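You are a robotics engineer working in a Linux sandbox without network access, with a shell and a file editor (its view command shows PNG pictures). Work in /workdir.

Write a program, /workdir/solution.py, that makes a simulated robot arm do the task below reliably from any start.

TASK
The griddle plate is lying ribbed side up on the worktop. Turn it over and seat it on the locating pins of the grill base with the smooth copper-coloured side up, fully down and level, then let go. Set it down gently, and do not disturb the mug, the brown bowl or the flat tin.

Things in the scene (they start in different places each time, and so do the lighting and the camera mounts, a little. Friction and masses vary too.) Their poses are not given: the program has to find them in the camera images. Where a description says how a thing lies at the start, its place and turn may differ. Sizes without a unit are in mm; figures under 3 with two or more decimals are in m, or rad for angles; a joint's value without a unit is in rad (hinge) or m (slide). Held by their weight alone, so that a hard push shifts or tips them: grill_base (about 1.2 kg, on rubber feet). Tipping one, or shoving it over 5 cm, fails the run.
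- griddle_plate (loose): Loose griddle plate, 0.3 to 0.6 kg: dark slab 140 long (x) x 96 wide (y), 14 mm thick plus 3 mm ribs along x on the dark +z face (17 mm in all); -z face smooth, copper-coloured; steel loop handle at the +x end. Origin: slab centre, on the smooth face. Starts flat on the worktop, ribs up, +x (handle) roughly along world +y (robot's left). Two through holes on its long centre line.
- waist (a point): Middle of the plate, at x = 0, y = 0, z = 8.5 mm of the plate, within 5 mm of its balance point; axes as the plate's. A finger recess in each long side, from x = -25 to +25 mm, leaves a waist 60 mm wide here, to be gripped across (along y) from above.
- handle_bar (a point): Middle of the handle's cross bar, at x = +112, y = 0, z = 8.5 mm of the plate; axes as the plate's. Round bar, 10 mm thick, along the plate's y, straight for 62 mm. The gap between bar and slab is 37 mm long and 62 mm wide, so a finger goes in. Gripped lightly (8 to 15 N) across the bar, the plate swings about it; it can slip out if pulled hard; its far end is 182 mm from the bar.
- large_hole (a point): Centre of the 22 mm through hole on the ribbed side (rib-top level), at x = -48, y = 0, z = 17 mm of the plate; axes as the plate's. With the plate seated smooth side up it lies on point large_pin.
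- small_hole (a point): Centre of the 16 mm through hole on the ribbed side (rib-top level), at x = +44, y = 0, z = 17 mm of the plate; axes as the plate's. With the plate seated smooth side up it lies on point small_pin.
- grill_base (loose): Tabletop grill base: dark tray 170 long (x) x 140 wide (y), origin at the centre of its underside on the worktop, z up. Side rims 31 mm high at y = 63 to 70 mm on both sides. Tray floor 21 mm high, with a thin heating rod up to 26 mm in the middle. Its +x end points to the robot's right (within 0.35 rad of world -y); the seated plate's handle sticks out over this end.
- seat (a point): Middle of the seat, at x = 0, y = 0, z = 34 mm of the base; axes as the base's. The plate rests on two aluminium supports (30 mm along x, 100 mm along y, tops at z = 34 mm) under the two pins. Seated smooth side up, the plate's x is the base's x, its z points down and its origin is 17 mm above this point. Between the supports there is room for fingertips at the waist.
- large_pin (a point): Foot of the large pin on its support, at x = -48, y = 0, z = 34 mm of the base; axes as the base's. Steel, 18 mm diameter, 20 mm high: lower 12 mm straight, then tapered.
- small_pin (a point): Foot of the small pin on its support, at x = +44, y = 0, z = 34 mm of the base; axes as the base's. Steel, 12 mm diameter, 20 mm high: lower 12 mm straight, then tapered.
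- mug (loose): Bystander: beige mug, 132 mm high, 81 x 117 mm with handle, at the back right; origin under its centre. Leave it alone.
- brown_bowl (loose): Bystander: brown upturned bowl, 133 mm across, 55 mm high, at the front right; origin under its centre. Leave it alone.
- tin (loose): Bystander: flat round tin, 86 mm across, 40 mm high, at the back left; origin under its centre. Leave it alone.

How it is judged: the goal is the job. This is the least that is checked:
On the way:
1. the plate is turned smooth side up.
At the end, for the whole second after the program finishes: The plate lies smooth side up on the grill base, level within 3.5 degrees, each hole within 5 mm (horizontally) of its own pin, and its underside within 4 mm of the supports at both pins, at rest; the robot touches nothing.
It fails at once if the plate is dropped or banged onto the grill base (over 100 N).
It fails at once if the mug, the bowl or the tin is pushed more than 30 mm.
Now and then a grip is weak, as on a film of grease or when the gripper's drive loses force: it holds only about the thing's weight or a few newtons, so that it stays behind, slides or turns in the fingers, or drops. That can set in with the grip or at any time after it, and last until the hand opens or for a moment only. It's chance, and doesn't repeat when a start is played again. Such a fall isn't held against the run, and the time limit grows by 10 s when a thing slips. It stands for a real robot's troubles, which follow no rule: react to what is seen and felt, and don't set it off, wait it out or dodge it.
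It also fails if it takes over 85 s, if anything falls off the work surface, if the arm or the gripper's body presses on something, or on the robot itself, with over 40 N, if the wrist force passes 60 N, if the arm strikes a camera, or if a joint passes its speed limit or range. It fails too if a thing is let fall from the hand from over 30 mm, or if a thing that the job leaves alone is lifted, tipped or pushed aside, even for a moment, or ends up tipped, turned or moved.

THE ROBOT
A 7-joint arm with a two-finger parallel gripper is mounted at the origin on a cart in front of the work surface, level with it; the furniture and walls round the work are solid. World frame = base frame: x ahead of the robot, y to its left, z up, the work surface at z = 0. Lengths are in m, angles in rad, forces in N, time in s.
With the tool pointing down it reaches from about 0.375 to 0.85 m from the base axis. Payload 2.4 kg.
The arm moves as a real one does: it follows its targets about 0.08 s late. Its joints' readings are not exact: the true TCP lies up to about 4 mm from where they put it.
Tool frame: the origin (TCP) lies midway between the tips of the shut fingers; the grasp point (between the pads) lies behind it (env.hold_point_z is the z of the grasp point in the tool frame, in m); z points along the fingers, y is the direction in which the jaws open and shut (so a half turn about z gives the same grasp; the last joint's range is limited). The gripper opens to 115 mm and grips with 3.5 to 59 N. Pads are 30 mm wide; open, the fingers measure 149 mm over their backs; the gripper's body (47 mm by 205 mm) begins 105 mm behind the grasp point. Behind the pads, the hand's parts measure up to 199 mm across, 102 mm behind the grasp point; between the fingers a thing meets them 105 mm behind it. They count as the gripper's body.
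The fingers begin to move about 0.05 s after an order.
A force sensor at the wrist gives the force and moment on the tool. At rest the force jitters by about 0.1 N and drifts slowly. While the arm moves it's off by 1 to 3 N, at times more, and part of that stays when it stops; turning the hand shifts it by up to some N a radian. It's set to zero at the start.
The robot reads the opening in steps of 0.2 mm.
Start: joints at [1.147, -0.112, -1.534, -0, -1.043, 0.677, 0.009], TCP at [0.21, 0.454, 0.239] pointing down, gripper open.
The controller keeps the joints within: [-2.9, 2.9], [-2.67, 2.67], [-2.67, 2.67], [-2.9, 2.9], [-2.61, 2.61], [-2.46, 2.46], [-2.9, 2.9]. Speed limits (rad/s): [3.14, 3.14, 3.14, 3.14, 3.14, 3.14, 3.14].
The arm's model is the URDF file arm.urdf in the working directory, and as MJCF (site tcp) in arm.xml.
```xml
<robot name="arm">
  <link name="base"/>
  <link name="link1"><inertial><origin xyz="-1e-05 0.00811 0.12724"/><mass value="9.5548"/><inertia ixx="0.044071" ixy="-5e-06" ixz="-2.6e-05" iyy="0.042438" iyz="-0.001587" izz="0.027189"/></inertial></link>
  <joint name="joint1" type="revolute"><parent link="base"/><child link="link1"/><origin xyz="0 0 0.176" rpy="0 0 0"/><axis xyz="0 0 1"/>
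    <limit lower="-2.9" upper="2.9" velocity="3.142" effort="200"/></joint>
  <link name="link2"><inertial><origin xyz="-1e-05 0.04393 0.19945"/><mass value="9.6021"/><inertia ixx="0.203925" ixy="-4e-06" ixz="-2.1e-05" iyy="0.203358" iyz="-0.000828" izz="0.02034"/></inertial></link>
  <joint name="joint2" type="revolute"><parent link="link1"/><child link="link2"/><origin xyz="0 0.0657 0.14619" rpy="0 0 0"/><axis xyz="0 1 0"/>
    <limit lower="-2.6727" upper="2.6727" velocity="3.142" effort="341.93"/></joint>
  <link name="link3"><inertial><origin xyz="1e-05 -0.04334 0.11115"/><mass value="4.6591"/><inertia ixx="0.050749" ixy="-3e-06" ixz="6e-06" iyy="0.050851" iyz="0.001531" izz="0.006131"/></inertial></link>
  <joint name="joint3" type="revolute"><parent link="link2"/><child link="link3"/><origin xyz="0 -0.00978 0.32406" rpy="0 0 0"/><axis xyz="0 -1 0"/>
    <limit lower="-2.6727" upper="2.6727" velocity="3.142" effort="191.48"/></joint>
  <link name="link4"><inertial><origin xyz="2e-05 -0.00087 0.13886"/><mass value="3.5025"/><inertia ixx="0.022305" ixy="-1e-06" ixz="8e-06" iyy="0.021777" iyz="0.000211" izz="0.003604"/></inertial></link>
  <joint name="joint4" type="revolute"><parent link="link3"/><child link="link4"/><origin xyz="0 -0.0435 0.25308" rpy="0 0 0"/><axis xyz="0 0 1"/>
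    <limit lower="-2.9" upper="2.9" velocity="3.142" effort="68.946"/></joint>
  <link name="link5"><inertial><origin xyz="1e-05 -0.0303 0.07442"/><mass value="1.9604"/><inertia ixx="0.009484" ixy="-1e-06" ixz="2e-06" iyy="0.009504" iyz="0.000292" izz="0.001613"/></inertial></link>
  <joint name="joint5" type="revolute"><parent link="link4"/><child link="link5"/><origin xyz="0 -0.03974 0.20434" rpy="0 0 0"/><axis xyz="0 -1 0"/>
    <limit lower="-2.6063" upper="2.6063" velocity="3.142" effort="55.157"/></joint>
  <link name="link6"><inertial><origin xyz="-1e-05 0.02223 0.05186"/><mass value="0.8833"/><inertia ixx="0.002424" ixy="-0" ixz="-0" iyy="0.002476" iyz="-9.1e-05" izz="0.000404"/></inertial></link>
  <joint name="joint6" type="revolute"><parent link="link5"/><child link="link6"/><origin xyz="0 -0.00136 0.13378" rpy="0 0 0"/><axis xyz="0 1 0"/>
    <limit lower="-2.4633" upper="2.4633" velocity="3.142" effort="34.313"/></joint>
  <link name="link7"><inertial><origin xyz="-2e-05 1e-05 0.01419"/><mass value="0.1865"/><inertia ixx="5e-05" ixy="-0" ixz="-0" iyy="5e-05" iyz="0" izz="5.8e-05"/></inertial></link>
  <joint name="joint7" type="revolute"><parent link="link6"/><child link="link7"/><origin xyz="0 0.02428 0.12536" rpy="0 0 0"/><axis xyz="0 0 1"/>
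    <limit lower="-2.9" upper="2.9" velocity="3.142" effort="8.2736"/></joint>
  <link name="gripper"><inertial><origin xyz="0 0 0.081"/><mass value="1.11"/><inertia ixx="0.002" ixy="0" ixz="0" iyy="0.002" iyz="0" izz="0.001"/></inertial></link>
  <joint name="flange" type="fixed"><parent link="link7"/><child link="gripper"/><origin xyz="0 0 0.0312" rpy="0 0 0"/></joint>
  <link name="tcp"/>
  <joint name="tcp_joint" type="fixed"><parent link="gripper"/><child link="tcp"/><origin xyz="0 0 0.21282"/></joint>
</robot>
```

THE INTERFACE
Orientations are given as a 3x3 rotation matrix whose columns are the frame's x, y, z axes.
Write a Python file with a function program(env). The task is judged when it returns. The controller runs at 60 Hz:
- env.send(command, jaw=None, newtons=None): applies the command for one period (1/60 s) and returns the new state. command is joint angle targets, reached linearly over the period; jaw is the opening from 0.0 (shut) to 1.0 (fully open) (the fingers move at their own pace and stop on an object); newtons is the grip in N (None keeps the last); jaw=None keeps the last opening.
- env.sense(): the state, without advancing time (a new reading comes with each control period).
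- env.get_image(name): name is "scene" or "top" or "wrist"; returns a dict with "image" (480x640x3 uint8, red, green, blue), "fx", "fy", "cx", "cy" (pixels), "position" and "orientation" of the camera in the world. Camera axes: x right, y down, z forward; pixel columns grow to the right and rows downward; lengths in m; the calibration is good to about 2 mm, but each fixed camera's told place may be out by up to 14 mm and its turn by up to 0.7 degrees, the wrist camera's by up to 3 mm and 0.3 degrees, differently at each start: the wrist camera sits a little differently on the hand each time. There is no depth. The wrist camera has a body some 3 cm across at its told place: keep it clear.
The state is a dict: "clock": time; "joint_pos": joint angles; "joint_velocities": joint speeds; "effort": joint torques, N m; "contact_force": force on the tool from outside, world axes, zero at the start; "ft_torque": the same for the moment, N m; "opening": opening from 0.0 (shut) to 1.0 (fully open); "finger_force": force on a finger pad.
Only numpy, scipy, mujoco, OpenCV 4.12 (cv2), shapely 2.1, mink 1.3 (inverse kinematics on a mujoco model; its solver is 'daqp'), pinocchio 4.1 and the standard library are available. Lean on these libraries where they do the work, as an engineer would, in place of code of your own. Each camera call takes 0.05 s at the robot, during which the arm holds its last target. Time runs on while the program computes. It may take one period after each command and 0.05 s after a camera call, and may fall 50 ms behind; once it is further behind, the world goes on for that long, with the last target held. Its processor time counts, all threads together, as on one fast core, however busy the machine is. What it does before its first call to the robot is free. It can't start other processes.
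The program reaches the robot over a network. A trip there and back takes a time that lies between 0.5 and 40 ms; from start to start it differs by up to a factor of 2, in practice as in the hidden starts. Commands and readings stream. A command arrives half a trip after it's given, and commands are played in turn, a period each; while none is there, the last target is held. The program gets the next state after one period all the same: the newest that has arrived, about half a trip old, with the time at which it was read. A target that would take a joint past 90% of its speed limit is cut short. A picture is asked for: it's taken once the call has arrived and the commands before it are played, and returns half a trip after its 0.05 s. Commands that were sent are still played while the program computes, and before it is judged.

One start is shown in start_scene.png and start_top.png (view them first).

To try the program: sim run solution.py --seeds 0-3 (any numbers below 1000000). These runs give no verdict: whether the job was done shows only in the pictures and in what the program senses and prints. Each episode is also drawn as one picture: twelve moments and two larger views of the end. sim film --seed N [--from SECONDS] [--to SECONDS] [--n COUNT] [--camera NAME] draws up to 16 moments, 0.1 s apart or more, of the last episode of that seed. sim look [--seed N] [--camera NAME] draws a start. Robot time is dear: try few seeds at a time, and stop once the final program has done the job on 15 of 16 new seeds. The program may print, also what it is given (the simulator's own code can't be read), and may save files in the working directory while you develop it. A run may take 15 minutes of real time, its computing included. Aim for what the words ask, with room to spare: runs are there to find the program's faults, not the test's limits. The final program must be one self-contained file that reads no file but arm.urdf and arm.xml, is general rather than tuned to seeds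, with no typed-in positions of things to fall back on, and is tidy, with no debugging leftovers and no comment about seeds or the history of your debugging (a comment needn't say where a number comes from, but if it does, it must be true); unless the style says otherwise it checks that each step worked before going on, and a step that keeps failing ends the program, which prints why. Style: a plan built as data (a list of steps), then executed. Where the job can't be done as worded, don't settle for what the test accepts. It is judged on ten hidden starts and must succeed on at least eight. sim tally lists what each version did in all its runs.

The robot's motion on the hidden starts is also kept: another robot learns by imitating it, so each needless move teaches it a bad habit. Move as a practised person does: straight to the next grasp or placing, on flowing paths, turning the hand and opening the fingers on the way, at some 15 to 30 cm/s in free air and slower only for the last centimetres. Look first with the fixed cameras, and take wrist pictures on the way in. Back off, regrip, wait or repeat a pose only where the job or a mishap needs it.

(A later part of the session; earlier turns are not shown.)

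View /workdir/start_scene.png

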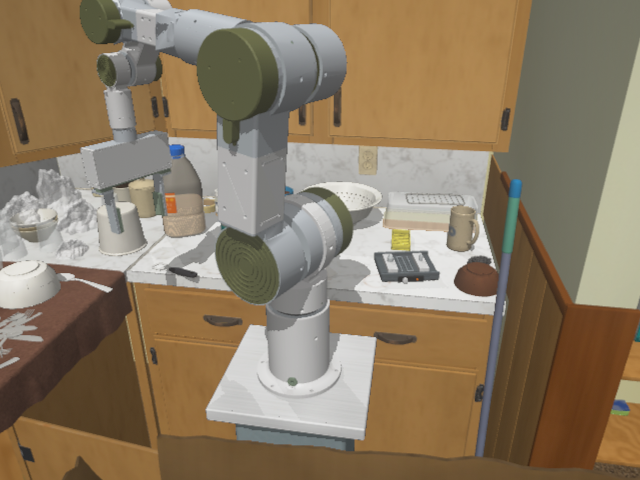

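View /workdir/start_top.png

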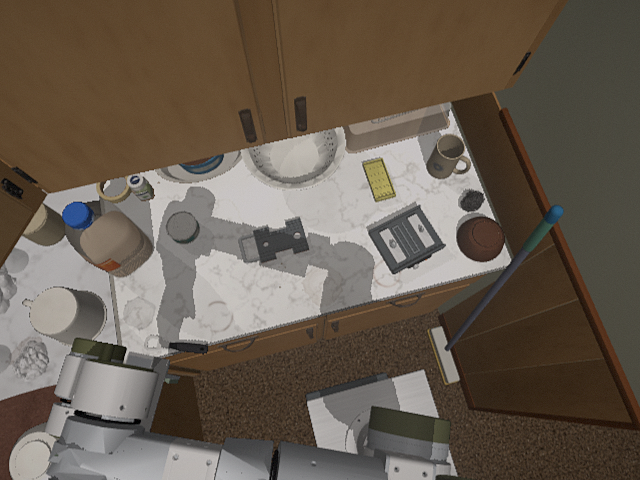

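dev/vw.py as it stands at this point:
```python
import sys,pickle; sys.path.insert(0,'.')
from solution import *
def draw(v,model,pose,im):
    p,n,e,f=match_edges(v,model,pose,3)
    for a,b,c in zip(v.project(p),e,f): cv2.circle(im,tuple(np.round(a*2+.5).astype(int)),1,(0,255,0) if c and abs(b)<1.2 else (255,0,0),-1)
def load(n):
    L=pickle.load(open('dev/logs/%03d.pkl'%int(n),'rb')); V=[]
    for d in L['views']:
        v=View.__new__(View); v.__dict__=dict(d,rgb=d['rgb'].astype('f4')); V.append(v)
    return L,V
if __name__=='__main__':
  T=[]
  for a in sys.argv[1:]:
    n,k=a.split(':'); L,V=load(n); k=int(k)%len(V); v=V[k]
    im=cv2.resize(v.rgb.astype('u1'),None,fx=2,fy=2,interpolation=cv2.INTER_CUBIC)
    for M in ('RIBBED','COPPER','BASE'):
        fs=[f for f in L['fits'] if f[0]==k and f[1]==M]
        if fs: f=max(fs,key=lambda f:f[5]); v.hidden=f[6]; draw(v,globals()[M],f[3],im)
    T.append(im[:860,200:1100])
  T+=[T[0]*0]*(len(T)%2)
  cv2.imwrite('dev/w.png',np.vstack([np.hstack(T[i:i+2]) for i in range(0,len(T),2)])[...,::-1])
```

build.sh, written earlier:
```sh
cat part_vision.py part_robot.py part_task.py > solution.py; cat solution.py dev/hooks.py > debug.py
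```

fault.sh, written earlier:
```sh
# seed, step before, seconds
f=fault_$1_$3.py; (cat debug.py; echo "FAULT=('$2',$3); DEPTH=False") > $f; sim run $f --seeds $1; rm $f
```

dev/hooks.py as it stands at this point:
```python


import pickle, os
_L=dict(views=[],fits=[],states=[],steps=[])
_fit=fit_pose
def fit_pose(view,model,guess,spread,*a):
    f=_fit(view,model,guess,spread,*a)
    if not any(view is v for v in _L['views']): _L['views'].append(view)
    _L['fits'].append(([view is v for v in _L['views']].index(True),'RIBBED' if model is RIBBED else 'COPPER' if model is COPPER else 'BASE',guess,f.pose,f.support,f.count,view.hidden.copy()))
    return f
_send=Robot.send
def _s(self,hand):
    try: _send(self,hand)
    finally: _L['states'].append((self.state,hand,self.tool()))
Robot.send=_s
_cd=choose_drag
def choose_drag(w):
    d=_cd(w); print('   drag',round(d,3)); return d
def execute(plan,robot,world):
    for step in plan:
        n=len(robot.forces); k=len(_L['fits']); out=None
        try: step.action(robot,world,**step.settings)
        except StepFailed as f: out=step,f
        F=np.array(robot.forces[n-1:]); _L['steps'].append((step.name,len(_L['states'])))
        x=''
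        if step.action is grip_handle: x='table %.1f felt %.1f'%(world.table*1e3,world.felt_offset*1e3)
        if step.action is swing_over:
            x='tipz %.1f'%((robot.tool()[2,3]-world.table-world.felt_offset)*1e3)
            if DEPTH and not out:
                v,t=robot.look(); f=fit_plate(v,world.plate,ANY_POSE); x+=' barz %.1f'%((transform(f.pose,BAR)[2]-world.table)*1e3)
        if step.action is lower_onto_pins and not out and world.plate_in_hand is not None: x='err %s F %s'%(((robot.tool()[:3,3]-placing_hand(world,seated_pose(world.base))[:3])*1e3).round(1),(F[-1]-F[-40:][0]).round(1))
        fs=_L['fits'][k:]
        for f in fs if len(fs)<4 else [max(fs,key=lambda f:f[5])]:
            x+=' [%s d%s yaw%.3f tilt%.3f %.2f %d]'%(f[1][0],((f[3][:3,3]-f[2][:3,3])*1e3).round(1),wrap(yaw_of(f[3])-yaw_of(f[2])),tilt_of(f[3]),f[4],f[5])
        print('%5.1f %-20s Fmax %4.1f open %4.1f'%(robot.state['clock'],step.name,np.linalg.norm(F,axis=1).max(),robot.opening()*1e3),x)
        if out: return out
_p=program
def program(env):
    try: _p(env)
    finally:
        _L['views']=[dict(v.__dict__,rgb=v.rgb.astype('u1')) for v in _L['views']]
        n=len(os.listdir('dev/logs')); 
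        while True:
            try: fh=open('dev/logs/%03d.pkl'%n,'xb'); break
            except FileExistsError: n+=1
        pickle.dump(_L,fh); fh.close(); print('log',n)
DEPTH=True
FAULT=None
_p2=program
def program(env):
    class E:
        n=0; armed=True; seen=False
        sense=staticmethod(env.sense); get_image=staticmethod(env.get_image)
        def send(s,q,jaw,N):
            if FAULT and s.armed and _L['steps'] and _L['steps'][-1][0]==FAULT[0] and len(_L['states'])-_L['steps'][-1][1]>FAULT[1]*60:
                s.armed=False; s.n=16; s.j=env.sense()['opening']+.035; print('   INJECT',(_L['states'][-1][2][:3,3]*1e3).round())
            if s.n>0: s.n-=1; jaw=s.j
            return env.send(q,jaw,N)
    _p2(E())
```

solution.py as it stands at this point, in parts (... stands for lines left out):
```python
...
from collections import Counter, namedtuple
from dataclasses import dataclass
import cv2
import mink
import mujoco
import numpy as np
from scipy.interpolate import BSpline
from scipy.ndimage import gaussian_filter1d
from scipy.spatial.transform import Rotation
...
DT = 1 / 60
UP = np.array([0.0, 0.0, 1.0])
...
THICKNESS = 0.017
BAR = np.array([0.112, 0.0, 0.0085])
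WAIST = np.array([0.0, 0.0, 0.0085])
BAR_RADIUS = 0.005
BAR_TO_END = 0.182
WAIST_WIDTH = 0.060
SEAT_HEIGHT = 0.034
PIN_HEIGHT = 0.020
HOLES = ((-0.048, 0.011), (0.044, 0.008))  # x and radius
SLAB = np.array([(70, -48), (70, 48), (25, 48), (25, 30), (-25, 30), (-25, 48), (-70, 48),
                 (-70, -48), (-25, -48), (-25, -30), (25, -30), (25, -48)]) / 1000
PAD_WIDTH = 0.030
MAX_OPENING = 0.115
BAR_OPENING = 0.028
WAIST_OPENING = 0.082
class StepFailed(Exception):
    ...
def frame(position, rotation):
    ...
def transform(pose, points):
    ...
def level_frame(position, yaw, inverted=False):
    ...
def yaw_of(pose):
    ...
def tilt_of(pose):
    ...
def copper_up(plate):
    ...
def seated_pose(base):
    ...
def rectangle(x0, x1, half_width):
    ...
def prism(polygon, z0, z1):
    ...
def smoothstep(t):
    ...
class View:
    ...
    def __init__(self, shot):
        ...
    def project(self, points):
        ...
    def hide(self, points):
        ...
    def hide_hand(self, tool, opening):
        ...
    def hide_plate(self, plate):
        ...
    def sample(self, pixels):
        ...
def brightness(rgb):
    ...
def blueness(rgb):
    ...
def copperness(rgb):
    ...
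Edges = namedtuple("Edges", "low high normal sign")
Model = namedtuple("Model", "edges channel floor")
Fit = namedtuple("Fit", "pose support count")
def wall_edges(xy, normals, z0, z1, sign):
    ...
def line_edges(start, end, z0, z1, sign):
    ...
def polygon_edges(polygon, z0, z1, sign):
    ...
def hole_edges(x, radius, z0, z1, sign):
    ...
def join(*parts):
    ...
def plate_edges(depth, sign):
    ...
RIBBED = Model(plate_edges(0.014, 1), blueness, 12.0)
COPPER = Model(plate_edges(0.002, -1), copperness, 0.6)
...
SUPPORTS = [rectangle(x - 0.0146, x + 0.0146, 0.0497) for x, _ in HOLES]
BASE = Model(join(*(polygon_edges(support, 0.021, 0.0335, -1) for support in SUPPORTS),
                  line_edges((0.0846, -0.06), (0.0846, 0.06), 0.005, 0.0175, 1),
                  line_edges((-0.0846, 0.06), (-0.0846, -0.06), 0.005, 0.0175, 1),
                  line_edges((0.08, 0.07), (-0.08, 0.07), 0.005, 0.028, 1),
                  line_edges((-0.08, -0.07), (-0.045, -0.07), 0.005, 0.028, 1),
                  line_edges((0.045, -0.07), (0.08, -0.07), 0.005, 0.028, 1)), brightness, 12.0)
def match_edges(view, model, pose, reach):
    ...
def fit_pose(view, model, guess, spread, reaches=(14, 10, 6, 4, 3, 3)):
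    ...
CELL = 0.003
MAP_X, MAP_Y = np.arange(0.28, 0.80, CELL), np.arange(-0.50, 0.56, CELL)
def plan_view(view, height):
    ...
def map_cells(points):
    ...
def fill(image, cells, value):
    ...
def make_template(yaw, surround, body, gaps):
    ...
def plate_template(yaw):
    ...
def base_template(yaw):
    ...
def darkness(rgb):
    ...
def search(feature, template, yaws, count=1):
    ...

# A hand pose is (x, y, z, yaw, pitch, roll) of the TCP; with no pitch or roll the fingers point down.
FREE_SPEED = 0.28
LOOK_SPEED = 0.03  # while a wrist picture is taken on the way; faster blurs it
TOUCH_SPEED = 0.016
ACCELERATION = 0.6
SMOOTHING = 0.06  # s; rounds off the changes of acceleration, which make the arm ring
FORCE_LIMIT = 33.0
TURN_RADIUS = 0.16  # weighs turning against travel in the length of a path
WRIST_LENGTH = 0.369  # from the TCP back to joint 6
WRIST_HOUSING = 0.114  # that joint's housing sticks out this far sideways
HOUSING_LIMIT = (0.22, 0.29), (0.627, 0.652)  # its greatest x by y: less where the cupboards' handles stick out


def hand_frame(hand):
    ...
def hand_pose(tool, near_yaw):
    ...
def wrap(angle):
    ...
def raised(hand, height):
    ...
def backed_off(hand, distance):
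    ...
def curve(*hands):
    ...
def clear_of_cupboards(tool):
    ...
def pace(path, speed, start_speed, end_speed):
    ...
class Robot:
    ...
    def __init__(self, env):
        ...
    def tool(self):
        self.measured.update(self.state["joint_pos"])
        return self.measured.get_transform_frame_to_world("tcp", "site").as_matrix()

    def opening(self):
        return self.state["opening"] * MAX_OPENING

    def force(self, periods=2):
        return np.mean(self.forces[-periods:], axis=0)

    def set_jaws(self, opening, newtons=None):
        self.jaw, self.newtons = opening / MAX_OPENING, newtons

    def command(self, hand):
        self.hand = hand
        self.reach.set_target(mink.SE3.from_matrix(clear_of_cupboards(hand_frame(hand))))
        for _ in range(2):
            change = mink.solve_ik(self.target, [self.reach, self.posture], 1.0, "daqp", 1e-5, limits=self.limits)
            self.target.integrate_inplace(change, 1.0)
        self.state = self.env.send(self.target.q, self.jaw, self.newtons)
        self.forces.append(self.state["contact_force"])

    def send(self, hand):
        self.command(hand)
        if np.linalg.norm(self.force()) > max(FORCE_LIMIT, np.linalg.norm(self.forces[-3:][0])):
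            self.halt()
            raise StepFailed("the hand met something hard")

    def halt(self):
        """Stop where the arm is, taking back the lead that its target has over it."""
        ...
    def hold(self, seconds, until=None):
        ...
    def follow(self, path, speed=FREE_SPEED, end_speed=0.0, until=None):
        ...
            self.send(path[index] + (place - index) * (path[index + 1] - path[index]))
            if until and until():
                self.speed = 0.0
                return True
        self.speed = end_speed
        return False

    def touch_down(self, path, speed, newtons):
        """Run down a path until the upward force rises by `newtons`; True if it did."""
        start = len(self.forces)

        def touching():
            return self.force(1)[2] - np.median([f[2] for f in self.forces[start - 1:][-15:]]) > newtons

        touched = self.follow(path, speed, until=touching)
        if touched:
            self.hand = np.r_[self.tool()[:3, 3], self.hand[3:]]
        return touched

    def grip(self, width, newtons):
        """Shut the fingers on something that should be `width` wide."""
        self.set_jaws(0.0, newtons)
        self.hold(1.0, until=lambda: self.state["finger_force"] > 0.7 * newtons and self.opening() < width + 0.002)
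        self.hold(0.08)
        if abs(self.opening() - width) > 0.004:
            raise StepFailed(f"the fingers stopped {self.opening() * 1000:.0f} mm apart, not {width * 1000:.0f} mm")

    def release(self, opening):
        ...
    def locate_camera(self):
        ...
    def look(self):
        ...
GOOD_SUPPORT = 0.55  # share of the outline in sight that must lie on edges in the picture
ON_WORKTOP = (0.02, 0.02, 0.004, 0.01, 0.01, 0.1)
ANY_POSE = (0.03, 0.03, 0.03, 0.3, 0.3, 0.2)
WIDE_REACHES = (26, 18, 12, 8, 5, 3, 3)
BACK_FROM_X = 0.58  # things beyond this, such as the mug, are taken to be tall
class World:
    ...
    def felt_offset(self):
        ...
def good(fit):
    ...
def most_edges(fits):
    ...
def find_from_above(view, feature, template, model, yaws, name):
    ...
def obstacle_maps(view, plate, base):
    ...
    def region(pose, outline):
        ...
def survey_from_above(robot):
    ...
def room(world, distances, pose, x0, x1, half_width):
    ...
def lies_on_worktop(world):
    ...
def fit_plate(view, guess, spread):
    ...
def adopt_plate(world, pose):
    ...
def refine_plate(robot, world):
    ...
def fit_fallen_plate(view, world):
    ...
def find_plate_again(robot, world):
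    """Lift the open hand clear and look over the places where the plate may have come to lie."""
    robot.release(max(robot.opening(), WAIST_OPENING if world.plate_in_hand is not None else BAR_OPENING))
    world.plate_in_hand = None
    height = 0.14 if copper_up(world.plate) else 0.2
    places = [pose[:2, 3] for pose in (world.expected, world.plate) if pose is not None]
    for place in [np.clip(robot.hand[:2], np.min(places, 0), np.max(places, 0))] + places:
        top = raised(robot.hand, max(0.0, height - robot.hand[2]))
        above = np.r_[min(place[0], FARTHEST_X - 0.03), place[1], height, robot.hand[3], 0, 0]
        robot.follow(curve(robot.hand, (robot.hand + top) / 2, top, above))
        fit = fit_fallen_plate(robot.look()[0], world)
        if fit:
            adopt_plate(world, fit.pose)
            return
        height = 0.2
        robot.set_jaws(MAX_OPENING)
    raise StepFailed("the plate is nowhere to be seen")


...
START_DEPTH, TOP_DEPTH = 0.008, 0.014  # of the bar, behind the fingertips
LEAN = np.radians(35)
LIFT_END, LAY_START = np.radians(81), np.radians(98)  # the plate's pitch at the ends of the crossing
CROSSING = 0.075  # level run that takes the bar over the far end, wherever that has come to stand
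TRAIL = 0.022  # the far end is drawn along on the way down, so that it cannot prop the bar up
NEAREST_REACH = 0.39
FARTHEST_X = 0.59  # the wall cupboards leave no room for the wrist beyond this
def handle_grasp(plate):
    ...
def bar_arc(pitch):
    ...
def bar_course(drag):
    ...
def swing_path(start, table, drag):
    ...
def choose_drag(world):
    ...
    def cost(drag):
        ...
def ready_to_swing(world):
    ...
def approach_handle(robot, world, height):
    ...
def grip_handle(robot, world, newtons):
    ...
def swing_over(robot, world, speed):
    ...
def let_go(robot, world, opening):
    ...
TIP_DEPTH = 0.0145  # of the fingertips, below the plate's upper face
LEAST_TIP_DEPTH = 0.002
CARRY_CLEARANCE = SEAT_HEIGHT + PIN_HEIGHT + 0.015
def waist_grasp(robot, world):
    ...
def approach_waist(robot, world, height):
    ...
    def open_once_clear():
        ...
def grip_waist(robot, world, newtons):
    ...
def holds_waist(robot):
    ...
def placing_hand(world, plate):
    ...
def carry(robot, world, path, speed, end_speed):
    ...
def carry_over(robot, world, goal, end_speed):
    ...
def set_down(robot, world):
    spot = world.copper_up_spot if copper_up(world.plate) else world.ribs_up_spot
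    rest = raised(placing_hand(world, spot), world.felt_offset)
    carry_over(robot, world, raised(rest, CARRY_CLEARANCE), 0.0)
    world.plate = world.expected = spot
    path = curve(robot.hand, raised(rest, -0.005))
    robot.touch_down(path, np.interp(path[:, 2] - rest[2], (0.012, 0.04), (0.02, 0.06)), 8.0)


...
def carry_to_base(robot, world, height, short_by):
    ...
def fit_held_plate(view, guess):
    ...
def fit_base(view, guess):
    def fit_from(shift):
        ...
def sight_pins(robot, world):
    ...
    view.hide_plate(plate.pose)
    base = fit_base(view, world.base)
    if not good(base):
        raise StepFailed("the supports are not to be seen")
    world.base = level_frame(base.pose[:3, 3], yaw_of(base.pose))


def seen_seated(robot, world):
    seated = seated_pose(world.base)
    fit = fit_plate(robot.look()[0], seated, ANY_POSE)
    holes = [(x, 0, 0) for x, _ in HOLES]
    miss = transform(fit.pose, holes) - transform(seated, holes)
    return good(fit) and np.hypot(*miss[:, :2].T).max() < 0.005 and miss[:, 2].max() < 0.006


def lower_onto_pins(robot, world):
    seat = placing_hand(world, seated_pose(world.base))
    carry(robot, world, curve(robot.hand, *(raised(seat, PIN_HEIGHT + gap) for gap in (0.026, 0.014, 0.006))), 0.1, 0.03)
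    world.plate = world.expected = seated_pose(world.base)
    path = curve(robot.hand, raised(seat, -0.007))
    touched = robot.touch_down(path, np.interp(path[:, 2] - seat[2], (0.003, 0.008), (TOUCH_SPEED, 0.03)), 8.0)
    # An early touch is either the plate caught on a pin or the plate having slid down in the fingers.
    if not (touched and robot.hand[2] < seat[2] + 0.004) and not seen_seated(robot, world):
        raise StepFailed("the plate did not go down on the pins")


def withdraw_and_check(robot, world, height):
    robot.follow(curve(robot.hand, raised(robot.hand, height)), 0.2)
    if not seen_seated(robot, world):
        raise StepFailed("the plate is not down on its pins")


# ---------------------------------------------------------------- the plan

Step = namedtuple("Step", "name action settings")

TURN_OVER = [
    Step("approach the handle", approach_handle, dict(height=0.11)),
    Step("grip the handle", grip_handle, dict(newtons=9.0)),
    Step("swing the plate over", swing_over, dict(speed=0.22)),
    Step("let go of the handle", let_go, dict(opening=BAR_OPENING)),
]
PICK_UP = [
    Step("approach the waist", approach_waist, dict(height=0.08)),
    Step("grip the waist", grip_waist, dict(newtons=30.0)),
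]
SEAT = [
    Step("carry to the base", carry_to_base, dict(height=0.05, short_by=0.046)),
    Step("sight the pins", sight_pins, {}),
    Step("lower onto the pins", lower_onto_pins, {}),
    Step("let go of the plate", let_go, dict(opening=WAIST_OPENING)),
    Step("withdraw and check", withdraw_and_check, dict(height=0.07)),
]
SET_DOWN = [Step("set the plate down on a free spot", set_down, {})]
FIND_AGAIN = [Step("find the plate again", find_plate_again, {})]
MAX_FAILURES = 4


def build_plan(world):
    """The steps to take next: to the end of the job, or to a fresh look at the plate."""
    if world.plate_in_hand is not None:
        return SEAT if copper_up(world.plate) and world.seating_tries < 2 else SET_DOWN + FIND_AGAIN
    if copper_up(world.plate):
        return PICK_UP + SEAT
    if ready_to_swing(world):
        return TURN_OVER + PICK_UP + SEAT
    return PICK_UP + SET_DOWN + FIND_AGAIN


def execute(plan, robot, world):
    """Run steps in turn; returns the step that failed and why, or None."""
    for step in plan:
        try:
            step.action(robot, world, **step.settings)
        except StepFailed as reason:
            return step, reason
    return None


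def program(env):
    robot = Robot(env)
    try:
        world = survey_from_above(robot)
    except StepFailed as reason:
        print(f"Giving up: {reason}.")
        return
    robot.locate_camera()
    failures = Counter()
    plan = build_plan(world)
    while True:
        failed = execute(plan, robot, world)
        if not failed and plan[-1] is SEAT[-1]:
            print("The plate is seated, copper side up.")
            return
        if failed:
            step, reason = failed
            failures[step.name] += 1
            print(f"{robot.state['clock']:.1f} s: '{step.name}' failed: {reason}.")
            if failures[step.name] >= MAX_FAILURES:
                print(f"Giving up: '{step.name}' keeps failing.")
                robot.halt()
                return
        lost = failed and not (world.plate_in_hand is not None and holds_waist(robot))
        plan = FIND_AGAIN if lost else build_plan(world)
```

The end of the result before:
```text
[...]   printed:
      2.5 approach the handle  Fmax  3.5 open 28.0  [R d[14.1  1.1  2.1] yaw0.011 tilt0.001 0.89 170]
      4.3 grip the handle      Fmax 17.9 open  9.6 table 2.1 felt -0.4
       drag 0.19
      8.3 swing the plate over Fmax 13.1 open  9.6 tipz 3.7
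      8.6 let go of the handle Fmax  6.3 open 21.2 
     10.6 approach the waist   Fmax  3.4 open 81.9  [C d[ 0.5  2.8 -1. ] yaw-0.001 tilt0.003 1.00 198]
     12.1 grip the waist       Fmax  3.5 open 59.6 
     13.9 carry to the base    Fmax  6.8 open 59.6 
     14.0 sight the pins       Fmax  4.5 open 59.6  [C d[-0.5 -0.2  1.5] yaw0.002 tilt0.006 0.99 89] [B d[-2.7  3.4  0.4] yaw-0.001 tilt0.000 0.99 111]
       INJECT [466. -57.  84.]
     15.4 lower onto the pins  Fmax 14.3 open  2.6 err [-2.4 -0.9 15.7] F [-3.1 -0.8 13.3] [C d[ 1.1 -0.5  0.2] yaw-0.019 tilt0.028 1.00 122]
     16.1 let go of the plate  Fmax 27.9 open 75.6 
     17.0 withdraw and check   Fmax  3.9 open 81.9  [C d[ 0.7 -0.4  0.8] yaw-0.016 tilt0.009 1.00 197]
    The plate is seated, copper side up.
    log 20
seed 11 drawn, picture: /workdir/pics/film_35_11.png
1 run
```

```bash
cd /workdir; python - <<'E'
s=open('part_robot.py').read()
a=s.index("    def touch_down");b=s.index("    def grip(")
s=s[:a]+'''    def touch_down(self, path, speed, newtons, unless=lambda: False):
        """Run down a path until the upward force rises by `newtons`, or `unless` comes true; True if stopped."""
        start = len(self.forces) - 1

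        def touching():
            recent = [force[2] for force in self.forces[start:][-15:]]
            return recent[-1] - np.median(recent) > newtons or unless()

        stopped = self.follow(path, speed, until=touching)
        if stopped:
            self.hand = np.r_[self.tool()[:3, 3], self.hand[3:]]
        return stopped

'''+s[b:]
s=s.replace('''until=lambda: self.state["finger_force"] > 0.7 * newtons and self.opening() < width + 0.002)
        self.hold(0.08)''','''until=lambda: self.opening() < width + 0.003)
        self.hold(0.12)''')
s=s.replace('''    def force(self, periods=2):
        return np.mean(self.forces[-periods:], axis=0)

''','')
s=s.replace('''        if np.linalg.norm(self.force()) > max(FORCE_LIMIT, np.linalg.norm(self.forces[-3:][0])):
''','''        recent = np.linalg.norm(self.forces[-3:], axis=1)
        if recent[-2:].min() > max(FORCE_LIMIT, recent[0]):
''').replace("    def send(self, hand):\n",'    def send(self, hand):\n        """One period\'s command, which fails on a force that is high and rising."""\n').replace("FORCE_LIMIT = 33.0","FORCE_LIMIT = 30.0")
open('part_robot.py','w').write(s)
s=open('part_task.py').read()
a=s.index("    height = 0.14 if");b=s.index("        top = raised(robot.hand, max(0.0, height")
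s=s[:a]+'''    height = 0.14 if robot.hand[2] < 0.14 else 0.2
    for place in [robot.hand] + [pose[:2, 3] for pose in (world.expected, world.plate) if pose is not None]:
'''+s[b:]
s=s.replace("min(place[0], FARTHEST_X - 0.03)","min(place[0], FARTHEST_X - 0.02)")
a=s.index("def seen_seated");b=s.index("def lower_onto_pins")
s=s[:a]+'''def is_seated(plate, base):
    holes = [(x, 0, 0) for x, _ in HOLES]
    miss = transform(plate, holes) - transform(seated_pose(base), holes)
    return tilt_of(plate) < 0.05 and np.hypot(*miss[:, :2].T).max() < 0.004 and miss[:, 2].max() < 0.005


def seen_seated(robot, world):
    fit = fit_plate(robot.look()[0], seated_pose(world.base), ANY_POSE)
    return good(fit) and is_seated(fit.pose, world.base)


'''+s[b:]
s=s.replace('''    touched = robot.touch_down(path, np.interp(path[:, 2] - seat[2], (0.003, 0.008), (TOUCH_SPEED, 0.03)), 8.0)
''','''    speed = np.interp(path[:, 2] - seat[2], (0.003, 0.008), (TOUCH_SPEED, 0.03))
    touched = robot.touch_down(path, speed, 8.0, unless=lambda: not holds_waist(robot))
    if not holds_waist(robot):
        raise StepFailed("the plate slipped out of the fingers")
''')
s=s.replace('''    if not seen_seated(robot, world):
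        raise StepFailed("the plate is not down on its pins")
''','''    if not seen_seated(robot, world):
        raise StepFailed("the plate is not down on its pins")
''')
s=s.replace('''(0.012, 0.04), (0.02, 0.06)), 8.0)''','''(0.012, 0.04), (0.02, 0.06)), 8.0,
                     unless=lambda: not holds_waist(robot))''')
s=s.replace('''"""The steps to take next: to the end of the job, or to a fresh look at the plate."""''','''"""The steps to take next: to the end of the job, or to a fresh look at the plate. None remain once it is seated."""''')
s=s.replace('''    if copper_up(world.plate):
        return PICK_UP + SEAT
''','''    if copper_up(world.plate):
        return [] if is_seated(world.plate, world.base) else PICK_UP + SEAT
''').replace("MAX_FAILURES = 4\n","MAX_FAILURES = 4  # of any one step\nMAX_PLANS = 16\n")
s=s[:s.index("    while True:")]+'''    for _ in range(MAX_PLANS):
        step, reason = execute(plan, robot, world)
        if step:
            print(f"{robot.state['clock']:.1f} s: '{step.name}' failed: {reason}.")
            failures[step.name] += 1
            if failures[step.name] >= MAX_FAILURES:
                break
        still_held = world.plate_in_hand is not None and holds_waist(robot)
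        plan = FIND_AGAIN if step and not still_held else build_plan(world)
        if not plan:
            print("The plate is seated, copper side up.")
            return
    robot.halt()
    print(f"Giving up: the steps keep failing ({dict(failures)}).")
'''
s=s.replace("returns the step that failed and why, or None.","returns the step that failed and why, if one did.").replace("            return step, reason\n    return None\n","            return step, reason\n    return None, None\n")
open('part_task.py','w').write(s)
s=open('dev/hooks.py').read().replace("        if out: return out\n","        if out: return out\n    return None,None\n").replace("DEPTH=True","DEPTH=False")
open('dev/hooks.py','w').write(s)
E
sh build.sh; awk 'length>120{print FILENAME": "FNR}' solution.py; sed -n '/moving the arm/,/finding the things/p' solution.py; sh fault.sh 11 "sight the pins" 0.5;  sh fault.sh 4 "grip the handle" 1.25
```

```text
solution.py: 900
# ---------------------------------------------------------------- moving the arm

# A hand pose is (x, y, z, yaw, pitch, roll) of the TCP; with no pitch or roll the fingers point down.
FREE_SPEED = 0.28
LOOK_SPEED = 0.03  # while a wrist picture is taken on the way; faster blurs it
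TOUCH_SPEED = 0.016
ACCELERATION = 0.6
SMOOTHING = 0.06  # s; rounds off the changes of acceleration, which make the arm ring
FORCE_LIMIT = 30.0
TURN_RADIUS = 0.16  # weighs turning against travel in the length of a path
WRIST_LENGTH = 0.369  # from the TCP back to joint 6
WRIST_HOUSING = 0.114  # that joint's housing sticks out this far sideways
HOUSING_LIMIT = (0.22, 0.29), (0.627, 0.652)  # its greatest x by y: less where the cupboards' handles stick out


def hand_frame(hand):
    return frame(hand[:3], Rotation.from_euler("ZYX", hand[3:] + (0, 0, np.pi)).as_matrix())


def hand_pose(tool, near_yaw):
    yaw, pitch, roll = Rotation.from_matrix(tool[:3, :3] * (1, -1, -1)).as_euler("ZYX")
    return np.r_[tool[:3, 3], near_yaw + wrap(yaw - near_yaw), pitch, roll]


def wrap(angle):
    return (angle + np.pi) % (2 * np.pi) - np.pi


def raised(hand, height):
    return hand + (0, 0, height, 0, 0, 0)


def backed_off(hand, distance):
    return np.r_[transform(hand_frame(hand), -distance * UP), hand[3:]]


def curve(*hands):
    """A smooth path from the first pose to the last that rounds off those between."""
    degree = min(2, len(hands) - 1)
    knots = np.r_[[0] * degree, np.linspace(0, 1, len(hands) - degree + 1), [1] * degree]
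    return BSpline(knots, np.array(hands), degree)(np.linspace(0, 1, 160))


def clear_of_cupboards(tool):
    """Lean the hand back about its fingertips as far as is needed to keep the wrist off the wall cupboards."""
    x, y, _ = transform(tool, -WRIST_LENGTH * UP)
    housing_x = x + WRIST_HOUSING * abs(y) / np.hypot(x, y)
    excess = housing_x - np.interp(y, *HOUSING_LIMIT)
    lean = 0.003 * np.logaddexp(0, excess / 0.003) / WRIST_LENGTH
    return frame(tool[:3, 3], Rotation.from_rotvec([0, -lean, 0]).as_matrix() @ tool[:3, :3])


def pace(path, speed, start_speed, end_speed):
    """The place along a path, as a fractional index, at each control period."""
    steps = np.diff(path, axis=0) * ([1] * 3 + [TURN_RADIUS] * 3)
    lengths = np.linalg.norm(steps, axis=1) + 1e-9
    bend = np.linalg.norm(np.diff(steps / lengths[:, None], axis=0), axis=1) / lengths[1:]
    limit = np.minimum(speed, np.r_[start_speed, np.sqrt(ACCELERATION / (bend + 1e-6)), end_speed])
    distances = np.r_[0, np.cumsum(lengths)]
    gain = 2 * ACCELERATION * distances
    speeds = np.sqrt(np.minimum(np.minimum.accumulate(limit ** 2 - gain) + gain,
                                np.minimum.accumulate((limit ** 2 + gain)[::-1])[::-1] - gain).clip(1e-10))
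    times = np.r_[0, np.cumsum(2 * lengths / (speeds[1:] + speeds[:-1]))]
    ticks = np.arange(-0.4, times[-1] + 0.4, DT)
    distance = (np.interp(ticks, times, distances)
                + speeds[0] * np.minimum(ticks, 0) + speeds[-1] * np.maximum(ticks - times[-1], 0))
    distance = gaussian_filter1d(distance, SMOOTHING / DT, mode="nearest")
    distance = distance[(distance > 1e-4) & (distance < distances[-1] - 1e-4)]
    return np.interp(np.r_[distance, distances[-1]], distances, np.arange(len(path)))


class Robot:
    """Streams hand poses to the arm and keeps its latest readings."""

    def __init__(self, env):
        model = mujoco.MjModel.from_xml_path("arm.xml")
        self.env = env
        self.target, self.measured = mink.Configuration(model), mink.Configuration(model)
        self.reach = mink.FrameTask("tcp", "site", position_cost=1.0, orientation_cost=0.5)
        self.posture = mink.PostureTask(model, cost=1e-3)
        self.limits = [mink.ConfigurationLimit(model)]
        self.state = env.sense()
        self.target.update(self.state["joint_pos"])
        self.posture.set_target(self.state["joint_pos"])
        self.hand = hand_pose(self.tool(), np.pi)
        self.speed = 0.0
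        self.jaw, self.newtons = None, None
        self.tool_in_camera = None
        self.forces = [self.state["contact_force"]]

    def tool(self):
        self.measured.update(self.state["joint_pos"])
        return self.measured.get_transform_frame_to_world("tcp", "site").as_matrix()

    def opening(self):
        return self.state["opening"] * MAX_OPENING

    def set_jaws(self, opening, newtons=None):
        self.jaw, self.newtons = opening / MAX_OPENING, newtons

    def command(self, hand):
        self.hand = hand
        self.reach.set_target(mink.SE3.from_matrix(clear_of_cupboards(hand_frame(hand))))
        for _ in range(2):
            change = mink.solve_ik(self.target, [self.reach, self.posture], 1.0, "daqp", 1e-5, limits=self.limits)
            self.target.integrate_inplace(change, 1.0)
        self.state = self.env.send(self.target.q, self.jaw, self.newtons)
        self.forces.append(self.state["contact_force"])

    def send(self, hand):
        """One period's command, which fails on a force that is high and rising."""
        self.command(hand)
        recent = np.linalg.norm(self.forces[-3:], axis=1)
        if recent[-2:].min() > max(FORCE_LIMIT, recent[0]):
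            self.halt()
            raise StepFailed("the hand met something hard")

    def halt(self):
        """Stop where the arm is, taking back the lead that its target has over it."""
        self.speed = 0.0
        self.command(hand_pose(self.tool(), self.hand[3]))

    def hold(self, seconds, until=None):
        self.speed = 0.0
        for _ in range(round(seconds / DT)):
            self.send(self.hand)
            if until and until():
                return True
        return False

    def follow(self, path, speed=FREE_SPEED, end_speed=0.0, until=None):
        """Run along a path; True if `until` came true on the way and ended the move."""
        for place in pace(path, speed, self.speed, end_speed):
            index = min(int(place), len(path) - 2)
            self.send(path[index] + (place - index) * (path[index + 1] - path[index]))
            if until and until():
                self.speed = 0.0
                return True
        self.speed = end_speed
        return False

    def touch_down(self, path, speed, newtons, unless=lambda: False):
        """Run down a path until the upward force rises by `newtons`, or `unless` comes true; True if stopped."""
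        start = len(self.forces) - 1

        def touching():
            recent = [force[2] for force in self.forces[start:][-15:]]
            return recent[-1] - np.median(recent) > newtons or unless()

        stopped = self.follow(path, speed, until=touching)
        if stopped:
            self.hand = np.r_[self.tool()[:3, 3], self.hand[3:]]
        return stopped

    def grip(self, width, newtons):
        """Shut the fingers on something that should be `width` wide."""
        self.set_jaws(0.0, newtons)
        self.hold(1.0, until=lambda: self.opening() < width + 0.003)
        self.hold(0.12)
        if abs(self.opening() - width) > 0.004:
            raise StepFailed(f"the fingers stopped {self.opening() * 1000:.0f} mm apart, not {width * 1000:.0f} mm")

    def release(self, opening):
        self.set_jaws(opening)
        if not self.hold(1.0, until=lambda: self.opening() > opening - 0.008):
            raise StepFailed("the fingers did not open")

    def locate_camera(self):
        """Note, with the arm at rest, where the wrist camera is said to sit on the hand."""
        shot = self.env.get_image("wrist")
        self.state = self.env.sense()
        self.tool_in_camera = np.linalg.inv(frame(shot["position"], shot["orientation"])) @ self.tool()

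    def look(self):
        """A wrist picture, and the tool's pose at the moment it was taken."""
        view = View(self.env.get_image("wrist"))
        self.state = self.env.sense()
        tool = frame(view.position, view.rotation) @ self.tool_in_camera
        view.hide_hand(tool, self.opening())
        return view, tool


# ---------------------------------------------------------------- finding the things
seed 11: ran (18.03 s, 0.38 s of it while the program computed)
  peaks (forces smoothed over 0.04 s; joint_speed as a share of its limit): {'wrist_N': 12.61, 'joint_speed': 0.57}
  printed:
      2.5 approach the handle  Fmax  3.7 open 28.0  [R d[14.1  1.1  2.1] yaw0.011 tilt0.002 0.88 168]
      4.2 grip the handle      Fmax 12.0 open  9.6 table 2.1 felt -0.4
       drag 0.19
      8.3 swing the plate over Fmax 12.9 open  9.6 tipz 3.6
      8.6 let go of the handle Fmax  6.5 open 21.2 
     10.6 approach the waist   Fmax  4.0 open 81.9  [C d[ 0.5  2.8 -1. ] yaw-0.000 tilt0.002 1.00 198]
     12.1 grip the waist       Fmax  3.5 open 59.6 
     14.0 carry to the base    Fmax  6.5 open 59.6 
     14.0 sight the pins       Fmax  4.6 open 59.6  [C d[-0.4 -0.4  1.6] yaw0.002 tilt0.005 1.00 90] [B d[-2.8  3.4  0.4] yaw-0.000 tilt0.000 1.00 112]
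       INJECT [466. -62.  82.]
     15.1 lower onto the pins  Fmax  5.4 open 50.2 
    15.1 s: 'lower onto the pins' failed: the plate slipped out of the fingers.
     16.4 find the plate again Fmax  3.0 open 81.9  [C d[  5.5 -11.6  35.3] yaw-0.002 tilt0.011 1.00 199]
    The plate is seated, copper side up.
    log 21
seed 11 drawn, picture: /workdir/pics/film_36_11.png
1 run
seed 4: ran (25.52 s, 0.61 s of it while the program computed)
  peaks (forces smoothed over 0.04 s; joint_speed as a share of its limit): {'wrist_N': 15.33, 'joint_speed': 0.56}
  printed:
      2.5 approach the handle  Fmax  4.2 open 28.0  [R d[11.8 -1.4  0.1] yaw0.024 tilt0.002 0.90 172]
      4.2 grip the handle      Fmax 19.3 open  9.8 table 0.1 felt 1.5
       drag 0.21
       INJECT [485. 337. 154.]
      5.9 swing the plate over Fmax  9.0 open  3.5 tipz 175.6
    5.9 s: 'swing the plate over' failed: the handle slipped out of the fingers.
      7.5 find the plate again Fmax 14.3 open 28.0  [R d[ 2.1 -1.1  0.5] yaw0.001 tilt0.003 0.99 185]
      9.1 approach the handle  Fmax  4.3 open 28.0  [R d[ 1.5 -0.9 -0.4] yaw0.002 tilt0.002 0.89 164]
     10.9 grip the handle      Fmax 10.3 open  9.8 table 0.1 felt 2.0
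       drag 0.09
     15.0 swing the plate over Fmax 16.4 open  9.6 tipz 2.1
     15.2 let go of the handle Fmax  3.6 open 20.1 
     17.2 approach the waist   Fmax  5.5 open 81.9  [C d[-0.  -0.6 -0.4] yaw0.004 tilt0.004 1.00 198]
     18.8 grip the waist       Fmax  5.5 open 59.6 
     20.9 carry to the base    Fmax  9.1 open 59.6 
     21.0 sight the pins       Fmax  5.9 open 59.6  [C d[ 0.3 -0.1  0.7] yaw-0.000 tilt0.003 1.00 90] [B d[-2.7 -3.5  0.3] yaw-0.001 tilt0.000 1.00 114]
     23.1 lower onto the pins  Fmax  7.8 open 59.6 err [ 0.1 -0.6  0.8] F [-1.4 -0.5 10.3]
     23.3 let go of the plate  Fmax 10.1 open 74.0 
     24.2 withdraw and check   Fmax  4.8 open 81.9  [C d[-0.1 -0.5  0.9] yaw0.002 tilt0.005 0.98 195]
    The plate is seated, copper side up.
    log 22
seed 4 drawn, picture: /workdir/pics/film_37_4.png
1 run
```

```bash
cd /workdir; python - <<'E'
s=open('part_task.py').read()
s=s.replace('"""The steps to take next: to the end of the job, or to a fresh look at the plate. None remain once it is seated."""','"""The steps to the end of the job, or to a fresh look at the plate; none once it is seated."""')
open('part_task.py','w').write(s)
s=open('part_robot.py').read()
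s=s.replace("= opening / MAX_OPENING, newtons","= min(1.0, opening / MAX_OPENING), newtons")
open('part_robot.py','w').write(s)
E
sh build.sh; cat > dev/ends.py <<'E'
import sys,glob,os,cv2,numpy as np
T=[]
for s in range(int(sys.argv[1]),int(sys.argv[2])+1):
    im=cv2.imread(max(glob.glob(f'pics/film_*_{s}.png'),key=os.path.getmtime))[675:]; t=np.hstack([im[40:400,130:500],im[60:420,720:1140]]); cv2.putText(t,str(s),(5,25),0,.9,(0,0,255),2); T.append(t)
T+=[T[0]*0]*(len(T)%2)
cv2.imwrite('dev/w.png',np.vstack([np.hstack(T[i:i+2]) for i in range(0,len(T),2)]))
E
sim run solution.py --seeds 100-107 | grep -v drawn; python dev/ends.py 100 107
```

View /workdir/dev/w.png

```text
seed 100: ran (20.8 s, 0.43 s of it while the program computed)
  peaks (forces smoothed over 0.04 s; joint_speed as a share of its limit): {'wrist_N': 8.66, 'joint_speed': 0.55}
  printed:
    2.4 s: 'approach the handle' failed: the plate is not where, or not the way up, it should be.
    The plate is seated, copper side up.
seed 101: ran (19.17 s, 0.23 s of it while the program computed)
  peaks (forces smoothed over 0.04 s; joint_speed as a share of its limit): {'wrist_N': 15.32, 'joint_speed': 0.45}
  printed:
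    The plate is seated, copper side up.
seed 102: ran (18.11 s, 0.23 s of it while the program computed)
  peaks (forces smoothed over 0.04 s; joint_speed as a share of its limit): {'wrist_N': 14.16, 'joint_speed': 0.58}
  printed:
    The plate is seated, copper side up.
seed 103: ran (18.69 s, 0.26 s of it while the program computed)
  peaks (forces smoothed over 0.04 s; joint_speed as a share of its limit): {'wrist_N': 15.05, 'joint_speed': 0.57}
  printed:
    The plate is seated, copper side up.
seed 104: ran (18.52 s, 0.2 s of it while the program computed)
  peaks (forces smoothed over 0.04 s; joint_speed as a share of its limit): {'wrist_N': 13.52, 'joint_speed': 0.58}
  printed:
    The plate is seated, copper side up.
seed 105: ran (22.19 s, 0.57 s of it while the program computed)
  peaks (forces smoothed over 0.04 s; joint_speed as a share of its limit): {'wrist_N': 9.71, 'joint_speed': 0.45}
  printed:
    3.4 s: 'approach the handle' failed: the plate is not where, or not the way up, it should be.
    The plate is seated, copper side up.
seed 106: ran (19.86 s, 0.23 s of it while the program computed)
  peaks (forces smoothed over 0.04 s; joint_speed as a share of its limit): {'wrist_N': 14.63, 'joint_speed': 0.44}
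  printed:
    The plate is seated, copper side up.
seed 107: ran (19.3 s, 0.13 s of it while the program computed)
  peaks (forces smoothed over 0.04 s; joint_speed as a share of its limit): {'wrist_N': 15.24, 'joint_speed': 0.56}
  printed:
    The plate is seated, copper side up.
8 run
```

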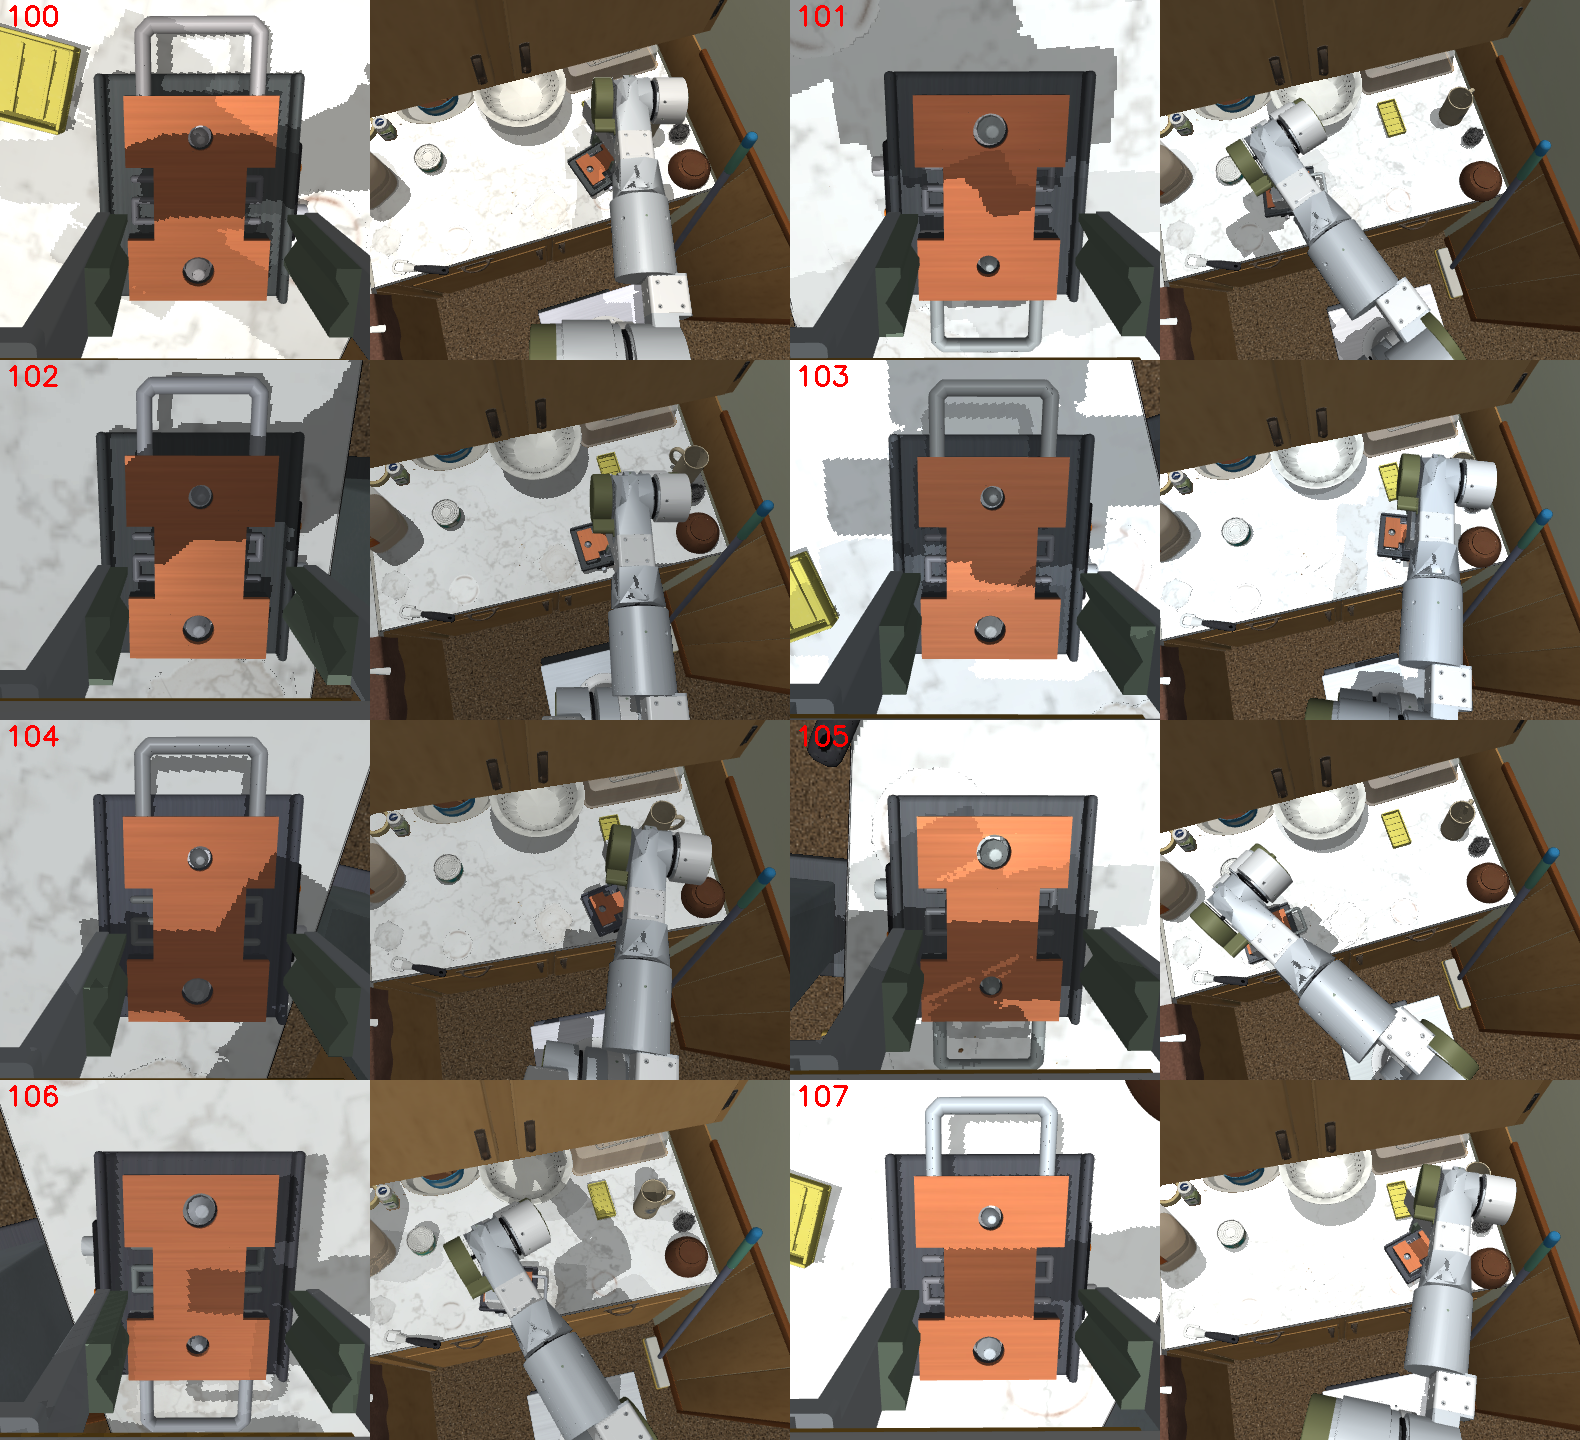

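```bash
cd /workdir; (cat debug.py; echo "MAX_PLANS=1; build_plan=lambda w: TURN_OVER[:1]") > short.py; sim run short.py --seeds 100; sim run short.py --seeds 105; python dev/vw.py 23:1 24:1
```

View /workdir/dev/w.png

```text
seed 100: ran (3.69 s, 0.07 s of it while the program computed)
  peaks (forces smoothed over 0.04 s; joint_speed as a share of its limit): {'wrist_N': 1.91, 'joint_speed': 0.24}
  printed:
      2.3 approach the handle  Fmax  4.3 open 28.0  [R d[-8.3 -7.6  0.8] yaw0.006 tilt0.002 0.18 33]
    2.3 s: 'approach the handle' failed: the plate is not where, or not the way up, it should be.
    Giving up: the steps keep failing ({'approach the handle': 1}).
    log 23
seed 100 drawn, picture: /workdir/pics/film_46_100.png
1 run
seed 105: ran (4.68 s, 0.09 s of it while the program computed)
  peaks (forces smoothed over 0.04 s; joint_speed as a share of its limit): {'wrist_N': 1.59, 'joint_speed': 0.2}
  printed:
      3.3 approach the handle  Fmax  4.7 open 28.0  [R d[-5.8 11.3  2. ] yaw0.030 tilt0.003 0.21 37]
    3.3 s: 'approach the handle' failed: the plate is not where, or not the way up, it should be.
    Giving up: the steps keep failing ({'approach the handle': 1}).
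    log 24
seed 105 drawn, picture: /workdir/pics/film_47_105.png
1 run
```

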